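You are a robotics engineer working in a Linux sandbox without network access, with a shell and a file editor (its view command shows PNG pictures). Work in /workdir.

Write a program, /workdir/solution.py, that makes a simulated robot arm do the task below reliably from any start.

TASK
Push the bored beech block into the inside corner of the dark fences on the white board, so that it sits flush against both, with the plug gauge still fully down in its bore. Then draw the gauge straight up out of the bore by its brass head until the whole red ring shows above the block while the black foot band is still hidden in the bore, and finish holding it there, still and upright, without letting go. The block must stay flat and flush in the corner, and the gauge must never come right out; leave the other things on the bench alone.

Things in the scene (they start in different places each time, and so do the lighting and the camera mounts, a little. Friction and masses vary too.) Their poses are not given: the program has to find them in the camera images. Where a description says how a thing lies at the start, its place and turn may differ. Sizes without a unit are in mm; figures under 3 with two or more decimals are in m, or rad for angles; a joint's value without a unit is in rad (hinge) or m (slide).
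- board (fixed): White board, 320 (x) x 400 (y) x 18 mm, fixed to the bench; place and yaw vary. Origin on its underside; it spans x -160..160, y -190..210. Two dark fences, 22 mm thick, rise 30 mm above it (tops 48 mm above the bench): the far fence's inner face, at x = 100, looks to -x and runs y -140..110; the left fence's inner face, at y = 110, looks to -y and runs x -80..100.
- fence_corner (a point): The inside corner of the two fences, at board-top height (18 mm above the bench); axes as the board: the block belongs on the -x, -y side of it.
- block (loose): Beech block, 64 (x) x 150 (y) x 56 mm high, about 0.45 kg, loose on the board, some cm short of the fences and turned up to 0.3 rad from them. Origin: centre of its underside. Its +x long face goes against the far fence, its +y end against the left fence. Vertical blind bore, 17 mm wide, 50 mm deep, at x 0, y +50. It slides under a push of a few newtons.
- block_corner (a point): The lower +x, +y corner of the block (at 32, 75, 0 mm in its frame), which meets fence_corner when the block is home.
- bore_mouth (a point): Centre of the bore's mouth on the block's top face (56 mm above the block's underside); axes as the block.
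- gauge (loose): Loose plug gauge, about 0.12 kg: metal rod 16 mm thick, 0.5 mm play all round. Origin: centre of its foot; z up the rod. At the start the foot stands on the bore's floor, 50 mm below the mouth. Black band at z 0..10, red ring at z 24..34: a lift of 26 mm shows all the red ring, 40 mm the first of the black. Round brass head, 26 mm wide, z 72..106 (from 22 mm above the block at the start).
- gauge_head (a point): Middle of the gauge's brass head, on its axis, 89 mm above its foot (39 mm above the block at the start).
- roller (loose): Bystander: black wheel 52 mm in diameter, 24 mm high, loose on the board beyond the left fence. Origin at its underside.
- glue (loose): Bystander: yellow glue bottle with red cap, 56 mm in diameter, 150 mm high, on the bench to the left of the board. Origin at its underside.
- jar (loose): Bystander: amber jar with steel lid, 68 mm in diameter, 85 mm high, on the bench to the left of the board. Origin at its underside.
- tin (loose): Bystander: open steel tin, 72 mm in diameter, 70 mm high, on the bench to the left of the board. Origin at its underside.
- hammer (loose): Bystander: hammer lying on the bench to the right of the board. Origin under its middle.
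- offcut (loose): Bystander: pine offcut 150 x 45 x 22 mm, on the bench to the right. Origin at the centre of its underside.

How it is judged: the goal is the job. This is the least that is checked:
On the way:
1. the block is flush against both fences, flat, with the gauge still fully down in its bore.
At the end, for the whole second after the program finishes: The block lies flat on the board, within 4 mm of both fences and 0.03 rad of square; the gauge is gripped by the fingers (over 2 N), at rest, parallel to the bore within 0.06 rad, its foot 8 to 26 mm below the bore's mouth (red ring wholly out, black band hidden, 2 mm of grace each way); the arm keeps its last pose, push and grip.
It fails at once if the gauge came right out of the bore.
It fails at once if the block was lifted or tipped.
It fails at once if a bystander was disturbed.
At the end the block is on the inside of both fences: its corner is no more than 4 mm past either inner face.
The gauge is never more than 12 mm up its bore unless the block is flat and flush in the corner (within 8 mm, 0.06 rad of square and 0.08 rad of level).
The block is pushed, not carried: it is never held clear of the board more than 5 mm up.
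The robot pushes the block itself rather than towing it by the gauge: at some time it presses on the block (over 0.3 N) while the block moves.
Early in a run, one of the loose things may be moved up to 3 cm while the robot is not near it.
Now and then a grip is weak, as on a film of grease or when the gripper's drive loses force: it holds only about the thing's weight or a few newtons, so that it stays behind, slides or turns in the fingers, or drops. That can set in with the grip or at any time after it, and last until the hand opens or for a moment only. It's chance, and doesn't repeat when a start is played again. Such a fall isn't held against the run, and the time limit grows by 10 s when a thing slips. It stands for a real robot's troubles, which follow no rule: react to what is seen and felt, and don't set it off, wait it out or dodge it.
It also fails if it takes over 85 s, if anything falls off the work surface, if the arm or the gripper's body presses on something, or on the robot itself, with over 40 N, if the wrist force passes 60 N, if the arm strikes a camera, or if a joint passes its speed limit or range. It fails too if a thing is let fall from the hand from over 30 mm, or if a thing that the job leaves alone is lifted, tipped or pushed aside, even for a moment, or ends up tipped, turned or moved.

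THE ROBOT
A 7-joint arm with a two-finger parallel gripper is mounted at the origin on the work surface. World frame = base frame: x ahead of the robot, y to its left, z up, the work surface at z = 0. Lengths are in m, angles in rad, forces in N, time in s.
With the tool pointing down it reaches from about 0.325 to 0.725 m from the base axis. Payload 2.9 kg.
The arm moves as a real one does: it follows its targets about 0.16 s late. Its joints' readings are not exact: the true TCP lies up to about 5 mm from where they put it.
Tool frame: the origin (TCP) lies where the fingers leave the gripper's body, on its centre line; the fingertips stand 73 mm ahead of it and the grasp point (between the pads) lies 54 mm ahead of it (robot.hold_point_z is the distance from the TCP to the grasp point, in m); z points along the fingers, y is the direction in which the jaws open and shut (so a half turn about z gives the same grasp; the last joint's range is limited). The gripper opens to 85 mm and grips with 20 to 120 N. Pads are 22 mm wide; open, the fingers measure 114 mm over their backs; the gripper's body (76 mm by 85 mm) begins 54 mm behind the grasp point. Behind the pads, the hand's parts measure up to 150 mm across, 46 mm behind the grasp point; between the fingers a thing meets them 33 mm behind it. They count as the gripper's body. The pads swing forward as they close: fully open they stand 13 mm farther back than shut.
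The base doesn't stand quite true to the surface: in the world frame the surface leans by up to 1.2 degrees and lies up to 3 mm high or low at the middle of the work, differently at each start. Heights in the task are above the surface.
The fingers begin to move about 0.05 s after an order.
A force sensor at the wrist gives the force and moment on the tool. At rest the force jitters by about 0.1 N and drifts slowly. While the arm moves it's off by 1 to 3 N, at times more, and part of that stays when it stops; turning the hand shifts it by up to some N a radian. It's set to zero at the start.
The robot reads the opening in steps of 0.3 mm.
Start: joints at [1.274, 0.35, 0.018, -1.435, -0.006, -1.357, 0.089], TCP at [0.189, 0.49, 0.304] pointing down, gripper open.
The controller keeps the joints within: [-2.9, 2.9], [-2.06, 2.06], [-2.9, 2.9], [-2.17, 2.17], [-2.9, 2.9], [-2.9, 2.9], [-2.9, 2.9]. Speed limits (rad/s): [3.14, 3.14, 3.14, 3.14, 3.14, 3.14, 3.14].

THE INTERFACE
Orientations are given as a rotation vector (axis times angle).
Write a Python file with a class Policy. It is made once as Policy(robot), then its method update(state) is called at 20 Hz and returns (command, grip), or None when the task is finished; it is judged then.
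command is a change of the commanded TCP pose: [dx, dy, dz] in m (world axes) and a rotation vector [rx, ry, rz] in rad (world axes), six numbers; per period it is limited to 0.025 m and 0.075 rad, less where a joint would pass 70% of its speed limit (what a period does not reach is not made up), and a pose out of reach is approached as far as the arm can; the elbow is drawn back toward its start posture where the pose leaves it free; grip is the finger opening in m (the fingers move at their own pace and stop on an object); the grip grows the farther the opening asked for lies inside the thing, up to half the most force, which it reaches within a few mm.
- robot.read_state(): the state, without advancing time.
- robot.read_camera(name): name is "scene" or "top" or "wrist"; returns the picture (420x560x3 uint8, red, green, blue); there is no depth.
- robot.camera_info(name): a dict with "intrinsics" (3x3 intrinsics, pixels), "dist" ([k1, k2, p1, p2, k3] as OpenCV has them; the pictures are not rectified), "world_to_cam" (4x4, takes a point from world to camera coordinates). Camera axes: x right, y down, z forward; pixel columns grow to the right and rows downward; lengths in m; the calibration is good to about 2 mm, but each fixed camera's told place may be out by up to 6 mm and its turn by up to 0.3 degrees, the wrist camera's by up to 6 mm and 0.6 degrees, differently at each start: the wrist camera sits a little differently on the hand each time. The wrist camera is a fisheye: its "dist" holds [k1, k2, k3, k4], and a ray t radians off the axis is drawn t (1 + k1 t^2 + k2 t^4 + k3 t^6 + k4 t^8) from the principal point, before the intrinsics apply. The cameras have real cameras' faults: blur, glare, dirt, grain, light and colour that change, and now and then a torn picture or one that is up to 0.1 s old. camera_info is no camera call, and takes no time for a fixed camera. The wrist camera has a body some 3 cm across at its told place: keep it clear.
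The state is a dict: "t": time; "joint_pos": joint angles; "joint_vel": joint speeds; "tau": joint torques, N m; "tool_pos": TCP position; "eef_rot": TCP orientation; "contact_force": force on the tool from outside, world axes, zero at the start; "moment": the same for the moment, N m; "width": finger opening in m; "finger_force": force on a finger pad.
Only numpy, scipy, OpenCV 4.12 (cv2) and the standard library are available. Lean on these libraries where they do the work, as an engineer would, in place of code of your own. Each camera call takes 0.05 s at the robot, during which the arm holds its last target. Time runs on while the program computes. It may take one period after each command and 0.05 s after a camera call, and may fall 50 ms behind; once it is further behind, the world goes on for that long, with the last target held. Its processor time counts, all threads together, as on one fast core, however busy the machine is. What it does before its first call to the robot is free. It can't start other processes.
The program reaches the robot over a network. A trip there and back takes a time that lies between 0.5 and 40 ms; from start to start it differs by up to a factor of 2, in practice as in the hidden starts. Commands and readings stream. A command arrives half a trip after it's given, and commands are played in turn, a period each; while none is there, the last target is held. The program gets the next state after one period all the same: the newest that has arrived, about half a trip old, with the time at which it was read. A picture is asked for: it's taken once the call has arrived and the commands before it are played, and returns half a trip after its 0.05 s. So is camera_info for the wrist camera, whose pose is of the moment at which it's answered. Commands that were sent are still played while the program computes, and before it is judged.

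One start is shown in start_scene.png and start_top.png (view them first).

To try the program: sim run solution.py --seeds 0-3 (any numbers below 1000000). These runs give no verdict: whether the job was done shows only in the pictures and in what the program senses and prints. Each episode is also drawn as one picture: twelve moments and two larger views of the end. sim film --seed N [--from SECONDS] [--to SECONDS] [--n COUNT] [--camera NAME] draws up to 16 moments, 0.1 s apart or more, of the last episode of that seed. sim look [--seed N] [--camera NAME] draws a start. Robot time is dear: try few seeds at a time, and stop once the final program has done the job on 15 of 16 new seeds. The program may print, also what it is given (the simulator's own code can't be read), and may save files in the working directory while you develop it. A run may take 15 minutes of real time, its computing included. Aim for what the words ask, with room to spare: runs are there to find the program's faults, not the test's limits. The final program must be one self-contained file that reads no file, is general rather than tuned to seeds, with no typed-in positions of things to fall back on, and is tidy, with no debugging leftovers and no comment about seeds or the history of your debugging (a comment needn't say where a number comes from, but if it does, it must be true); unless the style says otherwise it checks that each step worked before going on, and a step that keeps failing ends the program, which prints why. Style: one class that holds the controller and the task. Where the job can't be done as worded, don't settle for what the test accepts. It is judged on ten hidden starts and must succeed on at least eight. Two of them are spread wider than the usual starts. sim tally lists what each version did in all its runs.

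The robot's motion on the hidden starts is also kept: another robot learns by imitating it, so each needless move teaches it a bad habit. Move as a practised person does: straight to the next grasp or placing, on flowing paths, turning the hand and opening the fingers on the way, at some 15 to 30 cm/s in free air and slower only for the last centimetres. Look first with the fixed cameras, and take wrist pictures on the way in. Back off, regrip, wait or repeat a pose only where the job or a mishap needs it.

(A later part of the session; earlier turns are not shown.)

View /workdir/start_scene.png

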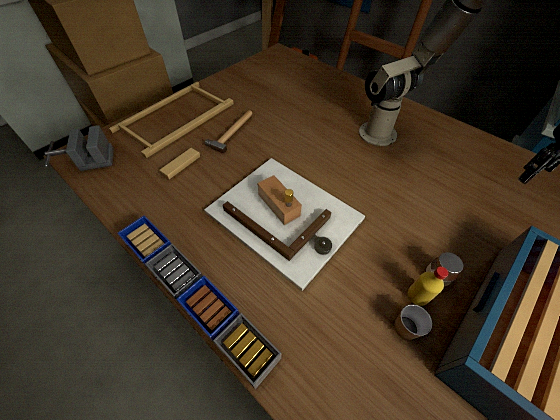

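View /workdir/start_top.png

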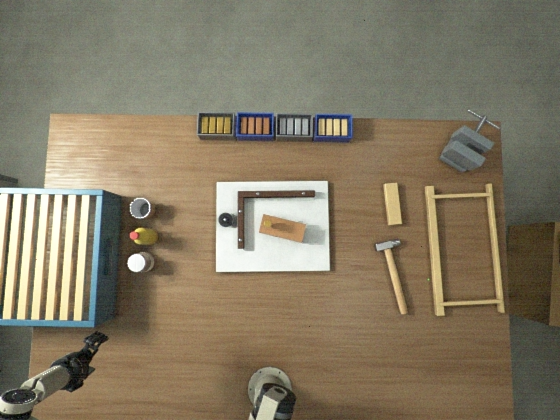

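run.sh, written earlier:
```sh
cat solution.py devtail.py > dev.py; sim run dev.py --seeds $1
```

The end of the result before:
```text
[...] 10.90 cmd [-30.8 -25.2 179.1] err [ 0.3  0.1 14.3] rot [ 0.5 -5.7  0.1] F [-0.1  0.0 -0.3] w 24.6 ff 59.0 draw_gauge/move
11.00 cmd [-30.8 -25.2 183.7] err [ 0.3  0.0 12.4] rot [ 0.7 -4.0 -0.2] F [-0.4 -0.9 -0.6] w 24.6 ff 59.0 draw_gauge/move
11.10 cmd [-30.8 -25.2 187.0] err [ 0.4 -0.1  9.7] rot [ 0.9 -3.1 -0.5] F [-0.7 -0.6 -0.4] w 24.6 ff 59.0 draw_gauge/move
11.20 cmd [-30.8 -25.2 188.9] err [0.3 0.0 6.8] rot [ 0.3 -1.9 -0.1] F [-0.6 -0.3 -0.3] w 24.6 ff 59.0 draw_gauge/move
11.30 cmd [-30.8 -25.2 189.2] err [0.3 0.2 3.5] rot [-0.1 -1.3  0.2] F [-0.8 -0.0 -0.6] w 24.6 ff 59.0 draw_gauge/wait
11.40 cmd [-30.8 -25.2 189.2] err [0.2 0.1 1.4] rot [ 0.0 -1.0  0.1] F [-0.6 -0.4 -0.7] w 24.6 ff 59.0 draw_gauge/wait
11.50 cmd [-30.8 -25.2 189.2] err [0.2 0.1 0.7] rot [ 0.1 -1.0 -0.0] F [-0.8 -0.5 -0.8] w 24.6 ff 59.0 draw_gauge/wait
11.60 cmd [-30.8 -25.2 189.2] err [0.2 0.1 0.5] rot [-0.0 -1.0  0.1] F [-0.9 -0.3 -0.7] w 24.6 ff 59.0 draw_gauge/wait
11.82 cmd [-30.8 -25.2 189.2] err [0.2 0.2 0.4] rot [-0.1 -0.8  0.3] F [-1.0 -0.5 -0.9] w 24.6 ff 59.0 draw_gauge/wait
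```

```bash
cd /workdir && cat -n solution.py | sed -n 1,400p
```

```bash
cd /workdir && cat -n solution.py | sed -n 400,900p; cat run.sh; cat devtail.py
```

```text
     1	"""Push the bored block into the fence corner, then draw its plug gauge part way up.
     2	
     3	The open fingers straddle the block's free corner and push it home in one stroke that ends on
     4	force. The hand then hops to the gauge, grips its head and lifts it until the red ring shows.
     5	Poses come from fitting the known outlines of board, fences, block and finger pads to pictures.
     6	"""
     7	import itertools
     8	from collections import deque
     9	
    10	import cv2
    11	import numpy as np
    12	from scipy.optimize import least_squares
    13	from scipy.spatial.transform import Rotation
    14	
    15	MM = 1e-3
    16	DT = 0.05
    17	ARM_LAG = 0.215                 # from giving a command to reading its result
    18	
    19	# Boxes are (low corner, high corner). The "corner frame" has its origin at the fences' inside
    20	# corner, on the board's top, and the board's axes. A block's "place" is (x, y, yaw) in that frame.
    21	BOARD_BOX = np.array([[-260, -300, -18], [60, 100, 0]]) * MM
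    22	FENCE_BOXES = np.array([[[0, -250, 0], [22, 22, 30]], [[-180, 0, 0], [0, 22, 30]]]) * MM
    23	BLOCK_BOX = np.array([[-32, -75, 0], [32, 75, 56]]) * MM
    24	HOME = np.array([-32 * MM, -75 * MM, 0.0])
    25	FLUSH_GAP = 2.5 * MM
    26	FLUSH_YAW = 0.02
    27	
    28	# The gauge, fully down, in the block's frame.
    29	GAUGE_BOX = np.array([[-14, 36, 56], [14, 64, 114]]) * MM
    30	HEAD_TOP = np.array([0, 50, 112]) * MM
    31	HEAD_RADIUS = 13 * MM
    32	HEAD_DEPTH = 11 * MM            # from the head's top down to the grasp point
    33	LIFT = 33 * MM                  # midway between all the red showing and the first of the black
    34	LIFT_TOLERANCE = 3 * MM
    35	MAX_SLIP = 10 * MM              # more than this isn't made up by lifting farther
    36	
    37	# The hand, in the tool frame.
    38	OPEN = 0.085
    39	SHUT = 0.016
    40	PAD_HALF_WIDTH = 11 * MM
    41	PAD_BOX = np.array([[-10.2, 42.7, 22.5], [10.2, 50, 60]]) * MM  # the open +y pad, as pictured
    42	FIRM_GRIP = 8.0
    43	
    44	# Pushing: one pad's leading edge bears on the block's long face, the other's on its end face.
    45	HAND_YAW = 0.48                 # against the block
    46	PUSH_OPENING = 0.072
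    47	PUSH_LEAN = 0.1                 # fingertips ahead, so that they bear below the fence tops
    48	PUSH_HEIGHT = 20 * MM           # of the fingertips above the board
    49	STANDOFF = 15 * MM
    50	SEAT_FORCE = np.array([7.5, 3.5])   # held on the far and on the left fence
    51	FENCE_FRICTION = 0.4
    52	
    53	# What a pixel shows, and the mix of log(red, green, blue) that rises from one to the other.
    54	OTHER, BENCH, BOARD, FENCE, BLOCK = range(5)
    55	CONTRAST = np.zeros((5, 5, 3))
    56	CONTRAST[BOARD, BENCH] = (0.5, 0, -1)
    57	CONTRAST[FENCE, BOARD] = (-1, 0.3, 1.2)
    58	CONTRAST[BOARD, BLOCK] = (1, 0, -1)
    59	CONTRAST[FENCE, BLOCK] = (0.5, 0.5, 0)
    60	CONTRAST = CONTRAST - CONTRAST.transpose(1, 0, 2)
    61	DARK = np.array([0, -0.5, -0.5])
    62	BRASS = np.array([0, 1.0, -1.0])
    63	
    64	# All pictures are rectified to this pinhole camera.
    65	SIZE = (720, 540)
    66	PINHOLE = np.array([[360.0, 0, 359.5], [0, 360.0, 269.5], [0, 0, 1]])
    67	UNSEEN = (np.nan,) * 3
    68	
    69	
    70	def pose(position=(0, 0, 0), rotvec=(0, 0, 0)):
    71	    matrix = np.eye(4)
    72	    matrix[:3, :3] = cv2.Rodrigues(np.array(rotvec, float))[0]
    73	    matrix[:3, 3] = position
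    74	    return matrix
    75	
    76	
    77	def planar(place):
    78	    return pose((place[0], place[1], 0), (0, 0, place[2]))
    79	
    80	
    81	def place_of(matrix):
    82	    return np.array([matrix[0, 3], matrix[1, 3], np.arctan2(matrix[1, 0], matrix[0, 0])])
    83	
    84	
    85	def difference(start, end):
    86	    """Shift and rotation vector, in world axes, that take one pose to another."""
    87	    turn = Rotation.from_matrix(end[:3, :3] @ start[:3, :3].T).as_rotvec()
    88	    return np.concatenate([end[:3, 3] - start[:3, 3], turn])
    89	
    90	
    91	def moved(start, shift, turn=(0, 0, 0)):
    92	    end = pose(rotvec=turn) @ start
    93	    end[:3, 3] = start[:3, 3] + shift
    94	    return end
    95	
    96	
    97	def between(start, end, share):
    98	    return moved(start, *np.split(share * difference(start, end), 2))
    99	
   100	
   101	def fingertip_z(opening):
   102	    """The pads swing back as they open."""
   103	    return (73 - 13 * (opening / OPEN) ** 2) * MM
   104	
   105	
   106	def apply(matrix, points):
   107	    return points @ matrix[:3, :3].T + matrix[:3, 3]
   108	
   109	
   110	def project(to_camera, points):
   111	    rays = apply(to_camera, points) @ PINHOLE.T
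   112	    return rays[..., :2] / np.maximum(rays[..., 2:], 1e-6)
   113	
   114	
   115	def sample(image, pixels):
   116	    return cv2.remap(image, pixels.astype(np.float32), None, cv2.INTER_LINEAR, borderValue=UNSEEN)
   117	
   118	
   119	def corners(box):
   120	    return np.array(list(itertools.product(*box.T)))
   121	
   122	
   123	def line_points(start, end, spacing):
   124	    """Points along a line, clear of its ends, each paired with a point a little farther on."""
   125	    start, end = np.array(start), np.array(end)
   126	    length = np.linalg.norm(end - start)
   127	    count = max(2, int(length / spacing))
   128	    shares = (np.arange(count) + 1) / (count + 1)
   129	    return start + (shares[:, None] + [0, MM / length])[..., None] * (end - start)
   130	
   131	
   132	def edge_points(box, spacing):
   133	    return np.concatenate([line_points(a, b, spacing)
   134	                           for a, b in itertools.combinations(corners(box), 2)
   135	                           if np.count_nonzero(a - b) == 1])
   136	
   137	
   138	class Policy:
   139	    """The controller and the task. Steps are generators that yield once per control period."""
   140	
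   141	    def __init__(self, robot):
   142	        self.robot = robot
   143	        outlines = [(BOARD, edge_points(BOARD_BOX, 16 * MM)),
   144	                    *((FENCE, edge_points(box, 8 * MM)) for box in FENCE_BOXES),
   145	                    (BLOCK, edge_points(BLOCK_BOX, 4 * MM))]
   146	        self.edges = np.concatenate([points for _, points in outlines])
   147	        self.edge_kinds = np.concatenate([[kind] * len(points) for kind, points in outlines])
   148	        self.lenses, self.cameras = {}, {}
   149	        for name in ("top", "scene", "wrist"):
   150	            info = robot.camera_info(name)
   151	            model = cv2.fisheye if name == "wrist" else cv2
   152	            self.lenses[name] = model.initUndistortRectifyMap(
   153	                info["intrinsics"], info["dist"], np.eye(3), PINHOLE, SIZE, cv2.CV_16SC2)
   154	            self.cameras[name] = info["world_to_cam"]
   155	
   156	        self.state = robot.read_state()
   157	        self.mount = self.cameras.pop("wrist") @ self.tool()    # tool frame to wrist camera
   158	        self.target = self.tool()       # where the TCP should read
   159	        self.sent = self.tool()         # the pose that the commands add up to
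   160	        self.history = deque([(self.state["t"], self.sent)], maxlen=10)
   161	        self.droop = np.zeros(6)        # steady difference between sent and read pose
   162	        self.learn_droop = False
   163	        self.unloaded = None            # while gripping: the force read just before
   164	        self.give = np.zeros(2)         # how far the hand has given way, along the board's axes
   165	        self.speed = 0.0
   166	        self.grip = OPEN
   167	        self.corner = None              # corner frame in the world
   168	        self.place = None               # of the block
   169	        self.lean = PUSH_LEAN
   170	        self.steps = self.task()
   171	
   172	    # ------------------------------------------------------------ controller
   173	
   174	    def update(self, state):
   175	        self.state = state
   176	        if self.learn_droop:
   177	            due = self.sent_pose_at(state["t"] - ARM_LAG)
   178	            gain = 0.15 / (1 + (np.linalg.norm(difference(due, self.sent)[:3]) / (20 * MM)) ** 2)
   179	            self.droop += gain * (difference(self.tool(), due) - self.droop)
   180	        try:
   181	            next(self.steps)
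   182	        except StopIteration:
   183	            return None
   184	        except RuntimeError as reason:
   185	            print(f"Stopped at {state['t']:.1f} s: {reason}.")
   186	            return None
   187	        wanted = moved(self.target, *np.split(self.droop, 2))
   188	        if self.unloaded is not None:
   189	            # Give way a little rather than lever the block over a fence by its gauge.
   190	            excess = np.maximum((self.unloaded - self.force())[:2] - 1.2, 0)
   191	            self.give = np.minimum(self.give + excess * 2 * MM * DT, 1.5 * MM)
   192	            wanted = moved(wanted, -self.corner[:3, :2] @ self.give)
   193	        command = difference(self.sent, wanted)
   194	        self.sent = wanted
   195	        self.history.append((self.state["t"], wanted))
   196	        return command, self.grip
   197	
   198	    def sent_pose_at(self, time):
   199	        times, poses = zip(*self.history)
   200	        index = np.interp(time, times, np.arange(len(times)))
   201	        return between(poses[int(index)], poses[int(np.ceil(index))], index % 1)
   202	
   203	    def tool(self):
   204	        return pose(self.state["tool_pos"], self.state["eef_rot"])
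   205	
   206	    def force(self):
   207	        """Force on the tool, along the board's axes."""
   208	        return self.corner[:3, :3].T @ self.state["contact_force"]
   209	
   210	    def move(self, goal, speed, end_speed=0.0, leave=0.0, arrive=0.0, stop=lambda: False):
   211	        """Glide to a pose on a Bezier curve whose end tangents are `leave` and `arrive`.
   212	
   213	        If `stop` cuts the move short, the arm stays where it has got to and False is returned.
   214	        """
   215	        start = self.target
   216	        a, b = start[:3, 3], goal[:3, 3]
   217	        s = np.linspace(0, 1, 60)[:, None]
   218	        curve = ((1 - s) ** 3 * a + 3 * s * (1 - s) ** 2 * (a + leave)
   219	                 + 3 * s ** 2 * (1 - s) * (b - arrive) + s ** 3 * b)
   220	        arc = np.append(0, np.cumsum(np.linalg.norm(np.diff(curve, axis=0), axis=1)))
   221	        length, done = max(arc[-1], 1e-5), 0.0
   222	        speed = min(speed, 0.6 * length / max(np.linalg.norm(difference(start, goal)[3:]), 1e-6))
   223	        acceleration = max(2.5 * speed, 0.15)
   224	        while done < length:
   225	            if stop():
   226	                self.target = moved(self.target, difference(self.target, self.tool())[:3])
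   227	                self.speed = 0.0
   228	                return False
   229	            braking = np.sqrt(end_speed ** 2 + 1.6 * acceleration * (length - done))
   230	            self.speed = min(speed, braking, self.speed + acceleration * DT)
   231	            done += self.speed * DT
   232	            if done > length - 0.5 * end_speed * DT:
   233	                done = length
   234	            share = min(1.0, done / length / 0.85)
   235	            self.target = between(start, goal, share * share * (3 - 2 * share))
   236	            self.target[:3, 3] = [np.interp(done, arc, axis) for axis in curve.T]
   237	            yield
   238	        self.speed = end_speed
   239	        return True
   240	
   241	    def wait(self, seconds, until=lambda: False):
   242	        self.speed = 0.0
   243	        for _ in range(round(seconds / DT)):
   244	            if until():
   245	                return
   246	            yield
   247	
   248	    # ------------------------------------------------------------ vision
   249	
   250	    def picture(self, name):
   251	        """A rectified, lightly smoothed picture in log colour; NaN outside the camera's view."""
   252	        image = self.robot.read_camera(name)
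   253	        if name == "wrist":
   254	            image = cv2.medianBlur(image, 3)
   255	        image = cv2.GaussianBlur(cv2.log(image.astype(np.float32) + 25), (5, 5), 0.8)
   256	        return cv2.remap(image, *self.lenses[name], cv2.INTER_LINEAR, borderValue=UNSEEN)
   257	
   258	    def wrist_view(self):
   259	        """A wrist picture, and the world-to-camera transform of the moment it was taken."""
   260	        before, asked = self.tool(), self.state["t"]
   261	        image = self.picture("wrist")
   262	        self.state = self.robot.read_state()
   263	        share = 1 - 0.06 / max(self.state["t"] - asked, 0.06)
   264	        return image, self.mount @ np.linalg.inv(between(before, self.tool(), share))
   265	
   266	    @staticmethod
   267	    def search(views, frame, low, high, yaws, boxes, contrast, cell):
   268	        """Coarse (x, y, yaw) in `frame` of a shape made of boxes that stands out from the board.
   269	
   270	        Each view is flattened onto the plane through the shape's middle and correlated with the
   271	        shape's outline as that camera would see it.
   272	        """
   273	        height = boxes[..., 2].mean()
   274	        reach = int(np.linalg.norm(np.abs(boxes[..., :2]).max(axis=(0, 1))) / cell) + 8
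   275	        size = np.round(np.subtract(high, low) / cell).astype(int) + 2 * reach + 1
   276	        grid = np.array([[cell, 0, low[0] - reach * cell], [0, cell, low[1] - reach * cell],
   277	                         [0, 0, height], [0, 0, 1]])
   278	        middle = np.append(np.add(low, high) / 2, height)
   279	        rim = np.ones((2 * int(12 * MM / cell) + 1,) * 2, np.uint8)
   280	        scores = 0
   281	        for image, to_camera in views:
   282	            flat = cv2.warpPerspective(image, PINHOLE @ (to_camera @ frame)[:3] @ grid, tuple(size),
   283	                                       flags=cv2.INTER_LINEAR | cv2.WARP_INVERSE_MAP,
   284	                                       borderValue=UNSEEN) @ np.float32(contrast)
   285	            flat = np.nan_to_num(flat - np.nanmedian(flat))
   286	            eye = np.linalg.inv(to_camera @ frame)[:3, 3] - middle
   287	            layers = []
   288	            for yaw in yaws:
   289	                shape = np.zeros((2 * reach + 1,) * 2, np.uint8)
   290	                for box in boxes:
   291	                    points = apply(pose((0, 0, -height), (0, 0, yaw)), corners(box))
   292	                    points = eye + (points - eye) * eye[2] / (eye[2] - points[:, 2:])
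   293	                    outline = np.round(points[:, :2] / cell + reach).astype(np.int32)
   294	                    cv2.fillConvexPoly(shape, cv2.convexHull(outline), 1)
   295	                around = cv2.dilate(shape, rim) - shape
   296	                template = np.float32(shape / shape.sum() - around / around.sum())
   297	                layers.append(cv2.matchTemplate(flat, template, cv2.TM_CCORR))
   298	            scores = scores + np.array(layers)
   299	        layer, row, column = np.unravel_index(np.argmax(scores), scores.shape)
   300	        return np.array([low[0] + column * cell, low[1] + row * cell, yaws[layer]])
   301	
   302	    def search_block(self, views, corner):
   303	        return self.search(views, corner, (-0.2, -0.25), HOME[:2], np.arange(-0.64, 0.65, 0.08),
   304	                           BLOCK_BOX[None], CONTRAST[BOARD, BLOCK], 4 * MM)
   305	
   306	    def hand_solids(self):
   307	        """Boxes that cover what the hand hides from the wrist camera at its present opening."""
   308	        inner = self.state["width"] / 2 / MM
   309	        tip = fingertip_z(self.state["width"]) / MM + 2
   310	        finger = np.array([[[-13, inner - 1, 0], [13, inner + 14, tip]],
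   311	                           [[-16, 0.7 * inner, -20], [16, inner + 45, tip - 46]]])
   312	        palm = np.array([[[-17, -45, -30], [17, 45, -6]]])
   313	        boxes = np.concatenate([finger, finger * [1, -1, 1], palm]) * MM
   314	        return [(OTHER, box, self.mount) for box in boxes]
   315	
   316	    @staticmethod
   317	    def ray_cast(pixels, solids):
   318	        """What each pixel shows, given solids as (kind, box, box frame to camera)."""
   319	        rays = np.linalg.solve(PINHOLE, np.vstack([pixels.T, np.ones(len(pixels))]))
   320	        kinds = np.full(len(pixels), BENCH)
   321	        nearest = np.full(len(pixels), np.inf)
   322	        for kind, box, to_camera in solids:
   323	            eye = np.linalg.inv(to_camera)[:3, 3]
   324	            first, second = (box - eye)[..., None] / (to_camera[:3, :3].T @ rays + 1e-12)
   325	            enter = np.minimum(first, second).max(axis=0)
   326	            hit = (enter > 0) & (enter < np.maximum(first, second).min(axis=0)) & (enter < nearest)
   327	            kinds[hit], nearest[hit] = kind, enter[hit]
   328	        return kinds
   329	
   330	    @staticmethod
   331	    def normals(pairs):
   332	        along = pairs[:, 1] - pairs[:, 0]
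   333	        return along[:, ::-1] * [-1, 1] / (np.linalg.norm(along, axis=1, keepdims=True) + 1e-12)
   334	
   335	    @staticmethod
   336	    def find_edges(image, pixels, normals, contrast, reach):
   337	        """The steepest rise of `contrast` across each pixel: (where, in view, distinct)."""
   338	        steps = np.arange(-reach - 2, reach + 3)
   339	        strip = sample(image, pixels[:, None] + steps[:, None] * normals[:, None])
   340	        profile = np.einsum("nsc,nc->ns", strip, contrast)
   341	        slope = np.nan_to_num(profile[:, 2:] - profile[:, :-2])
   342	        peak = np.argmax(slope[:, 1:-1] * (1 - 0.3 * np.abs(steps[2:-2]) / reach), axis=1) + 1
   343	        before, top, after = (slope[np.arange(len(peak)), peak + k] for k in (-1, 0, 1))
   344	        shift = np.clip((after - before) / np.maximum(4 * top - 2 * (before + after), 1e-6), -1, 1)
   345	        in_view = np.isfinite(profile).all(axis=1)
   346	        return pixels + (steps[peak + 1] + shift)[:, None] * normals, in_view, in_view & (top > 0.03)
   347	
   348	    @staticmethod
   349	    def solve(misfit, start, spread, scale):
   350	        """Robust least squares on pixel misfits, with a prior of width `spread` about zero."""
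   351	        # The unknowns are kept away from zero, where the solver's relative steps would vanish.
   352	        def residuals(unknowns):
   353	            error = misfit((unknowns - 10) * spread) / scale
   354	            return np.append(scale * np.sign(error) * np.sqrt(np.log1p(error ** 2)), 1.5 * (unknowns - 10))
   355	
   356	        return (least_squares(residuals, start / spread + 10, method="lm", ftol=3e-3).x - 10) * spread
   357	
   358	    def fit_pads(self, image):
   359	        """The wrist camera's mount from the outline of the open pads, and the share that fits."""
   360	        (back, _, root), (front, _, tip) = PAD_BOX
   361	        lines = []
   362	        for side in (1, -1):
   363	            inner, outer = side * PAD_BOX[:, 1]
   364	            path = [(back, inner, (root + tip) / 2), (back, inner, tip), (front, inner, tip),
   365	                    (front, outer, tip)][::-side]
   366	            lines += [line_points(a, b, 1.5 * MM) for a, b in zip(path, path[1:])]
   367	        points = np.concatenate(lines)
   368	        contrast = np.tile([1.0, 0, 0], (len(points), 1))
   369	        spread = np.array([4 * MM] * 3 + [0.005] * 3)
   370	        change = np.zeros(6)
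   371	
   372	        def mount(change):
   373	            return pose(change[:3], change[3:]) @ self.mount
   374	
   375	        for reach in (22, 8, 4, 3):
   376	            pairs = project(mount(change), points)
   377	            normals = self.normals(pairs)
   378	            found, _, distinct = self.find_edges(image, pairs[:, 0], normals, contrast, reach)
   379	
   380	            def misfit(change):
   381	                return np.sum((project(mount(change), points[:, 0]) - found) * normals, axis=1)[distinct]
   382	
   383	            change = self.solve(misfit, change, spread, reach / 5)
   384	        return mount(change), np.sum(np.abs(misfit(change)) < 1) / len(points)
   385	
   386	    def fit_scene(self, view, corner, place, reaches, doubt, hand=()):
   387	        """Refine the corner frame and the block's place, known to about `doubt`, on one picture.
   388	
   389	        Also returns the shares of the fixed outlines and of the block's outline that fit.
   390	        """
   391	        image, to_camera = view
   392	        kinds = self.edge_kinds
   393	        corner = pose(corner[:3, 3], (0, 0, place_of(corner)[2]))
   394	        # Corner frame (6), block's place (3), and how far blur swells each kind of outline (3).
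   395	        spread = np.array([0.02, 0.02, 0.008, 0.007, 0.007, 0.1, doubt, doubt, 10 * doubt, 1, 1, 1])
   396	        change = np.zeros(len(spread))
   397	
   398	        def frames(change):
   399	            board = to_camera @ corner @ pose(change[:3], change[3:6])
   400	            return board, board @ planar(place + change[6:9])
```

```text
   400	            return board, board @ planar(place + change[6:9])
   401	
   402	        for reach in reaches:
   403	            board, block = frames(change)
   404	            solids = [(BOARD, BOARD_BOX, board), (BLOCK, BLOCK_BOX, block), (OTHER, GAUGE_BOX, block),
   405	                      *((FENCE, box, board) for box in FENCE_BOXES), *hand]
   406	            pairs = np.concatenate([project(board, self.edges[kinds != BLOCK]),
   407	                                    project(block, self.edges[kinds == BLOCK])])
   408	            pixels, normals = pairs[:, 0], self.normals(pairs)
   409	            # An edge counts where it's an outline; slivers beside it don't set its contrast.
   410	            sides = np.concatenate([pixels + step * normals for step in (-2.5, -0.02, 0.02, 2.5)])
   411	            behind, just_behind, just_ahead, ahead = self.ray_cast(sides, solids).reshape(4, -1)
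   412	            contrast = CONTRAST[behind, ahead]
   413	            found, in_view, distinct = self.find_edges(image, pixels, normals, contrast, reach)
   414	            expected = in_view & contrast.any(axis=1) & (just_behind != just_ahead)
   415	            used = expected & distinct
   416	            fixed_points = self.edges[used & (kinds != BLOCK), 0]
   417	            block_points = self.edges[used & (kinds == BLOCK), 0]
   418	            outward = np.where(behind == kinds, 1, -1)[used]
   419	            goal, across, swell = found[used], normals[used], 9 + kinds[used] - BOARD
   420	
   421	            def misfit(change):
   422	                board, block = frames(change)
   423	                model = np.concatenate([project(board, fixed_points), project(block, block_points)])
   424	                return np.sum((model - goal) * across, axis=1) + outward * change[swell]
   425	
   426	            change = self.solve(misfit, change, spread, reach / 5)
   427	        fitting = used.copy()
   428	        fitting[used] = np.abs(misfit(change)) < 1.5
   429	        shares = np.array([fitting[part].sum() / max(expected[part].sum(), 12)
   430	                           for part in (kinds != BLOCK, kinds == BLOCK)])
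   431	        self.dbg = (pixels[expected], found[expected], np.isin(np.flatnonzero(expected), np.flatnonzero(used)[np.abs(misfit(change)) < 1.5]), change) #DBG
   432	        return corner @ pose(change[:3], change[3:6]), place + change[6:9], shares
   433	
   434	    def find_head(self, image, candidates, arc):
   435	        """The candidate for the middle of the head's top (tool frame) that its far rim fits best.
   436	
   437	        None if no rim stands out.
   438	        """
   439	        angles = np.linspace(-arc, arc, 21)
   440	        spokes = np.column_stack([-np.cos(angles), np.sin(angles), 0 * angles])
   441	        inside, outside = (sample(image, project(self.mount, candidates[:, None] + radius * spokes))
   442	                           for radius in (HEAD_RADIUS - 0.8 * MM, HEAD_RADIUS + 0.5 * MM))
   443	        scores = np.nan_to_num((inside - outside) @ BRASS).mean(axis=1)
   444	        self.dbg_head = scores #DBG
   445	        return candidates[np.argmax(scores)] if scores.max() > 0.035 else None
   446	
   447	    def survey(self):
   448	        """Find the fences and the block with the fixed cameras."""
   449	        bench = pose((0, 0, -BOARD_BOX[0, 2]))
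   450	        for _ in range(3):
   451	            views = [(self.picture(name), to_camera) for name, to_camera in self.cameras.items()]
   452	            corner = bench @ planar(self.search(
   453	                views, bench, (0.35, -0.3), (0.9, 0.45), np.arange(-0.7, 0.71, 0.05),
   454	                FENCE_BOXES, DARK, 6 * MM))
   455	            place = self.search_block(views, corner)
   456	            fits = [self.fit_scene(view, corner, place, (6, 4, 2), 0.02) for view in views]
   457	            fits = [fit for fit in fits if fit[2].min() > 0.55]
   458	            if fits:
   459	                self.corner = between(fits[0][0], fits[-1][0], 0.5)
   460	                self.place = (fits[0][1] + fits[-1][1]) / 2
   461	                return
   462	        raise RuntimeError("the fixed cameras don't show the fences and the block")
   463	
   464	    def calibrate_wrist(self):
   465	        for _ in range(4):
   466	            mount, share = self.fit_pads(self.picture("wrist"))
   467	            if share > 0.6:
   468	                self.mount = mount
   469	                return
   470	        raise RuntimeError("the wrist camera doesn't show the finger pads")
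   471	
   472	    def look(self, reaches, doubt, search_below=0.0):
   473	        """Update the corner frame and the block's place with the wrist camera; returns its view.
   474	
   475	        The board is searched for the block if no more than `search_below` of its outline fits.
   476	        """
   477	        for _ in range(5):
   478	            view, hand = self.wrist_view(), self.hand_solids()
   479	            corner, place, shares = self.fit_scene(view, self.corner, self.place, reaches, doubt, hand)
   480	            if shares[1] <= search_below:
   481	                start = self.search_block([view], self.corner)
   482	                refit = self.fit_scene(view, self.corner, start, (20, 8, 3), 0.02, hand)
   483	                if refit[2][1] > shares[1]:
   484	                    corner, place, shares = refit
   485	            if np.all(shares > [0.3, 0.5]):
   486	                self.corner, self.place = corner, place
   487	                return view
   488	        raise RuntimeError("the wrist camera doesn't show the fences and the block")
   489	
   490	    def head_depth_in_hand(self):
   491	        """Tool z of the top of the gripped head."""
   492	        nominal = self.robot.hold_point_z - HEAD_DEPTH
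   493	        candidates = np.outer(nominal + np.linspace(-10 * MM, 38 * MM, 240), [0, 0, 1])
   494	        for _ in range(5):
   495	            found = self.find_head(self.picture("wrist"), candidates, 0.8)
   496	            if found is not None:
   497	                return found[2]
   498	        raise RuntimeError("the wrist camera doesn't show the gauge's head")
   499	
   500	    # ------------------------------------------------------------ task
   501	
   502	    def push_pose(self, place, back=0.0, up=0.0):
   503	        """The hand against the free corner of a block at `place`, or drawn back and up from it."""
   504	        depth = PUSH_OPENING * np.sin(HAND_YAW) * np.cos(HAND_YAW)
   505	        aside = PUSH_OPENING * (np.cos(HAND_YAW) ** 2 - 0.5)
   506	        return (self.corner @ planar(place) @ pose(BLOCK_BOX[0], (0, 0, HAND_YAW))
   507	                @ pose((depth - back, aside, PUSH_HEIGHT + up), (0, -self.lean, 0))
   508	                @ pose(rotvec=(np.pi, 0, 0)) @ pose((-PAD_HALF_WIDTH, 0, -fingertip_z(PUSH_OPENING))))
   509	
   510	    def grasp_pose(self, head, up=0.0):
   511	        """The hand round the head whose top is at `head` in the corner frame, or above that."""
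   512	        return (self.corner @ pose(head + [0, 0, up - HEAD_DEPTH], (0, 0, HAND_YAW))
   513	                @ pose(rotvec=(np.pi, 0, 0)) @ pose((0, 0, -self.robot.hold_point_z)))
   514	
   515	    def head_top(self):
   516	        return apply(planar(self.place), HEAD_TOP)
   517	
   518	    def is_flush(self, leeway=1.0):
   519	        return np.all(np.abs(self.place - HOME) < leeway * np.array([FLUSH_GAP, FLUSH_GAP, FLUSH_YAW]))
   520	
   521	    def pressing(self, limit):
   522	        """A test for a force that is `limit` off the present one."""
   523	        tare = self.force()
   524	        return lambda: np.linalg.norm(self.force() - tare) > limit
   525	
   526	    def reach_block(self, leave):
   527	        """Come down behind the block's free corner, looking on the way. False if obstructed."""
   528	        up = self.corner[:3, 2]
   529	        self.grip, self.learn_droop = PUSH_OPENING, True
   530	        # Leaning brings the wrist nearer the base, which the elbow doesn't allow close in.
   531	        distance = np.linalg.norm((self.corner @ planar(self.place))[:2, 3])
   532	        self.lean = np.interp(distance, [0.38, 0.42], [0.2 * PUSH_LEAN, PUSH_LEAN])
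   533	        yield from self.move(self.push_pose(self.place, STANDOFF, 0.13), 0.3, 0.14, leave, -0.06 * up)
   534	        for height, reaches in ((0.105, (24, 8, 3)), (0.055, (16, 6, 3))):
   535	            yield from self.move(self.push_pose(self.place, STANDOFF, height), 0.14, 0.09,
   536	                                 -0.01 * up, -0.01 * up)
   537	            self.look(reaches, 0.02, search_below=0.93)
   538	        goal = self.push_pose(self.place, 4 * MM)
   539	        return (yield from self.move(goal, 0.1, 0.05, -0.055 * up, 0.007 * goal[:3, 0],
   540	                                     stop=self.pressing(10)))
   541	
   542	    def block_twist(self):
   543	        """How far the block has turned between the pushing pads; zero if that can't be seen."""
   544	        view = self.wrist_view()
   545	        hand = np.linalg.inv(view[1]) @ self.mount
   546	        to_corner = np.linalg.inv(self.corner)
   547	        expected = place_of(to_corner @ hand @ np.linalg.inv(self.push_pose((0, 0, 0))) @ self.corner)
   548	        # The fences are blurred by the motion; only the block's pose in the picture is used.
   549	        for guess in (0.05, 0.25):
   550	            corner, place, shares = self.fit_scene(view, self.corner, expected + [0, 0, guess],
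   551	                                                   (28, 12, 5, 3), 0.015, self.hand_solids())
   552	            if shares[1] > 0.6:
   553	                print('twist', place_of(to_corner @ corner @ planar(place))[2] - expected[2]) #DBG
   554	                return place_of(to_corner @ corner @ planar(place))[2] - expected[2]
   555	        return 0.0
   556	
   557	    def push_block(self):
   558	        """Slide the block into the corner and seat it there by feel.
   559	
   560	        The pads grip too well for the fences to square the block, so it's steered in square.
   561	        """
   562	        self.learn_droop = False
   563	        tare, jammed, axes = self.force(), self.pressing(12), self.corner[:3, :2]
   564	
   565	        def short_of_home(gaps, yaw):
   566	            return self.push_pose([*np.maximum(HOME[:2] - gaps, self.place[:2]), yaw])
   567	
   568	        yield from self.move(short_of_home([16 * MM, 13 * MM], 0.0), 0.09, 0.05,
   569	                             0.015 * self.target[:3, 0], stop=jammed)
   570	        sliding = np.clip(np.linalg.norm((tare - self.force())[:2]), 1.2, 4)
   571	        yaw = -self.block_twist()
   572	        yield from self.move(short_of_home([5 * MM, 1 * MM], yaw), 0.05, 0.015, stop=jammed)
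   573	
   574	        limit = self.push_pose(HOME + [12 * MM, 18 * MM, 0])
   575	        met = np.array([False, False])
   576	        while np.min(axes.T @ difference(self.target, limit)[:3]) > 0:
   577	            pushing = (tare - self.force())[:2]
   578	            met |= pushing > sliding + FENCE_FRICTION * pushing[::-1] + [3.5, 1.6]
   579	            if met.all():
   580	                break
   581	            holding = np.clip((SEAT_FORCE - pushing) * 2 * MM, -0.01, 0.005)
   582	            self.target = moved(self.target, axes @ np.where(met, holding, [0.01, 0.015]) * DT)
   583	            yield
   584	        self.speed = 0.0
   585	        self.place = HOME.copy()
   586	
   587	    def reach_gauge(self):
   588	        """Leave the block and hop to above the gauge.
   589	
   590	        Opening the jaws slides both pads toward the fences as they come off the block, so they
   591	        can't drag it back out of the corner.
   592	        """
   593	        up = self.corner[:3, 2]
   594	        back = self.corner[:3, :2] @ [-0.7, -0.7]
   595	        self.grip = OPEN
   596	        yield from self.move(moved(self.target, 0.012 * back), 0.06, 0.06)
   597	        yield from self.move(self.grasp_pose(self.head_top(), 0.038), 0.22, 0.08,
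   598	                             0.13 * up + 0.025 * back, -0.02 * up)
   599	        yield from self.move(self.grasp_pose(self.head_top(), 0.02), 0.08, 0.06)
   600	        self.look((16, 6, 3), 0.005, search_below=0.6)
   601	        if not self.is_flush():     # make sure with a picture taken at rest
   602	            yield from self.wait(0.3)
   603	            self.look((16, 6, 3), 0.005, search_below=0.6)
   604	
   605	    def bring_block_home(self, leave):
   606	        for _ in range(3):
   607	            if (yield from self.reach_block(leave)):
   608	                yield from self.push_block()
   609	                yield from self.reach_gauge()
   610	                if self.is_flush():
   611	                    return
   612	            print("The block isn't home yet; pushing again.")
   613	            leave = 0.1 * self.corner[:3, 2]
   614	        raise RuntimeError("the block won't go flush into the corner")
   615	
   616	    def grip_gauge(self):
   617	        """Come down round the head, centre on it and close. Returns whether the grip is firm."""
   618	        if not (yield from self.move(self.grasp_pose(self.head_top()), 0.07, stop=self.pressing(10))):
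   619	            raise RuntimeError("the hand met something on its way down to the gauge")
   620	        yield from self.wait(0.25)
   621	        image, to_camera = self.look((10, 3), 0.003)
   622	        print('zero', difference(self.tool(), self.target)*1e3, self.droop*1e3) #DBG
   623	        self.droop += difference(self.tool(), self.target)
   624	        to_tool = np.linalg.inv(self.mount) @ to_camera @ self.corner
   625	        axis = self.head_top()
   626	        offsets = np.mgrid[-4:4.1:0.5, -3:3.1:0.25, 0:1].reshape(3, -1).T * MM
   627	        head = self.find_head(image, apply(to_tool, axis) + offsets, 1.4)
   628	        print('head', head*1e3, apply(to_tool, self.head_top())*1e3, self.dbg_head.max()) #DBG
   629	        if head is not None:    # it may lean in the bore's play, so go halfway to it
   630	            axis = (axis + apply(np.linalg.inv(to_tool), head)) / 2
   631	        goal = self.grasp_pose(axis)
   632	        self.grip = 2 * HEAD_RADIUS + 10 * MM
   633	        yield from self.move(goal, 0.03)
   634	        yield from self.wait(0.8, until=lambda: self.state["width"] < 0.055
   635	                             and abs(goal[:3, 1] @ difference(self.tool(), goal)[:3]) < 0.6 * MM)
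   636	        self.grip, self.unloaded, self.give = SHUT, self.force(), np.zeros(2)
   637	        yield from self.wait(0.6, until=self.holds_head)
   638	        yield from self.wait(0.1)
   639	        return self.holds_head()
   640	
   641	    def head_between_pads(self):
   642	        return abs(self.state["width"] - 2 * HEAD_RADIUS) < 5 * MM
   643	
   644	    def holds_head(self):
   645	        return self.head_between_pads() and self.state["finger_force"] > FIRM_GRIP
   646	
   647	    def draw_gauge(self):
   648	        """Lift the gripped gauge and see that it stays there. Returns (success, its lift)."""
   649	        up = self.corner[:3, 2]
   650	        depth = self.head_depth_in_hand()
   651	        start, binding = self.tool(), self.pressing(20)
   652	
   653	        def trouble():
   654	            return binding() or not self.holds_head()
   655	
   656	        def slip():
   657	            return self.head_depth_in_hand() - depth if self.head_between_pads() else np.inf
   658	
   659	        def lift(slipped):
   660	            return max(up @ difference(start, self.tool())[:3] - slipped, 0.0)
   661	
   662	        height = 0.0
   663	        for _ in range(3):
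   664	            if abs(height - LIFT) > LIFT_TOLERANCE:
   665	                yield from self.move(moved(self.target, (LIFT - height) * up), 0.05, stop=trouble)
   666	                yield from self.wait(0.3, until=trouble)
   667	            slipped = slip()
   668	            height = lift(slipped)
   669	            print('slip', slipped*1e3, height*1e3, self.dbg_head.max(), self.force()-self.unloaded, self.give*1e3) #DBG
   670	            if trouble() or abs(slipped) > MAX_SLIP:
   671	                break
   672	            if abs(height - LIFT) <= LIFT_TOLERANCE:
   673	                self.look((8, 3), 0.003)
   674	                yield from self.wait(0.15)
   675	                if abs(slip() - slipped) < 0.5 * MM and not trouble():
   676	                    return True, height
   677	        return False, height
   678	
   679	    def release_gauge(self, height):
   680	        """Let the gauge, lifted by `height`, back down its bore and open the hand."""
   681	        if height > 2 * MM:
   682	            down = moved(self.target, -height * self.corner[:3, 2])
   683	            yield from self.move(down, 0.05, stop=self.pressing(6))
   684	            yield from self.wait(0.2)
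   685	        self.grip = OPEN
   686	        yield from self.wait(1.2, until=lambda: self.state["width"] > 0.7 * OPEN)
   687	        self.unloaded = None
   688	
   689	    def task(self):
   690	        self.survey()
   691	        self.calibrate_wrist()
   692	        x, y, _ = self.target[:3, 3]
   693	        yield from self.bring_block_home(leave=0.3 * np.array([y, -x, 0]))     # round the base
   694	        for _ in range(6):
   695	            held, height = False, 0.0
   696	            if (yield from self.grip_gauge()):
   697	                held, height = yield from self.draw_gauge()
   698	            # So close up, the hand hides much of the block and its place is less sure.
   699	            flush = self.is_flush(leeway=1.5)
   700	            if held and flush:
   701	                print(f"Done: the block is home and the gauge is held {height / MM:.0f} mm up.")
   702	                return
   703	            print("The grip didn't hold; gripping again." if flush else "The block has shifted.")
   704	            yield from self.release_gauge(height)
   705	            if not flush:
   706	                yield from self.bring_block_home(leave=0.15 * self.corner[:3, 2])
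   707	        raise RuntimeError("the gauge can't be held at the mark")
cat solution.py devtail.py > dev.py; sim run dev.py --seeds $1

import pickle as _pk, time as _tm, os as _os
np.set_printoptions(precision=2,suppress=True,linewidth=200)
_P=Policy
class _Rb:
    def __init__(s,r,log): s.r=r;s.log=log;s.hold_point_z=r.hold_point_z
    def camera_info(s,n):
        i=s.r.camera_info(n);s.log['info'][n]=i;return i
    def read_state(s): return s.r.read_state()
    def read_camera(s,n):
        im=s.r.read_camera(n);s.log['pics'].append((n,im,s.r.read_state()));return im
class Policy(_P):
    def __init__(s,robot):
        s.log=dict(info={},pics=[],ticks=[],fits=[],marks=[])
        super().__init__(_Rb(robot,s.log))
    def mark(s,n): s.log['marks'].append((n,s.state['t']))
    def fit_scene(s,view,corner,place,*a,**k):
        t=_tm.process_time();r=super().fit_scene(view,corner,place,*a,**k);t=_tm.process_time()-t
        s.log['fits'].append(dict(pic=len(s.log['pics'])-1,cam=view[1],args=a[:2],corner=corner,place=place,res=r,mount=s.mount))
        print('fit t=%.2f'%s.state['t'],r[0][:3,3]*1e3,difference(np.eye(4),r[0])[3:]*1e3,'blk',(r[1]-HOME)*1e3,r[2],'cpu %.0f'%(t*1e3))
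        return r
    def update(s,st):
        out=super().update(st)
        s.log['ticks'].append((st,s.target.copy(),s.grip,None if s.corner is None else s.corner.copy(),s.phase() ))
        if out is None:
            s.log['mount']=s.mount
            n='%d_%d'%(_tm.time()%100000,s.log['fits'][0]['res'][0][0,3]*1e4)
            _pk.dump(s.log,open('d/r_%s.pkl'%n,'wb'));print('log',n)
        return out
    def phase(s):
        g=s.steps;names=[]
        while g is not None and getattr(g,'gi_frame',None) is not None:
            names.append(g.gi_code.co_name);g=g.gi_yieldfrom
        return '/'.join(names[1:])
```

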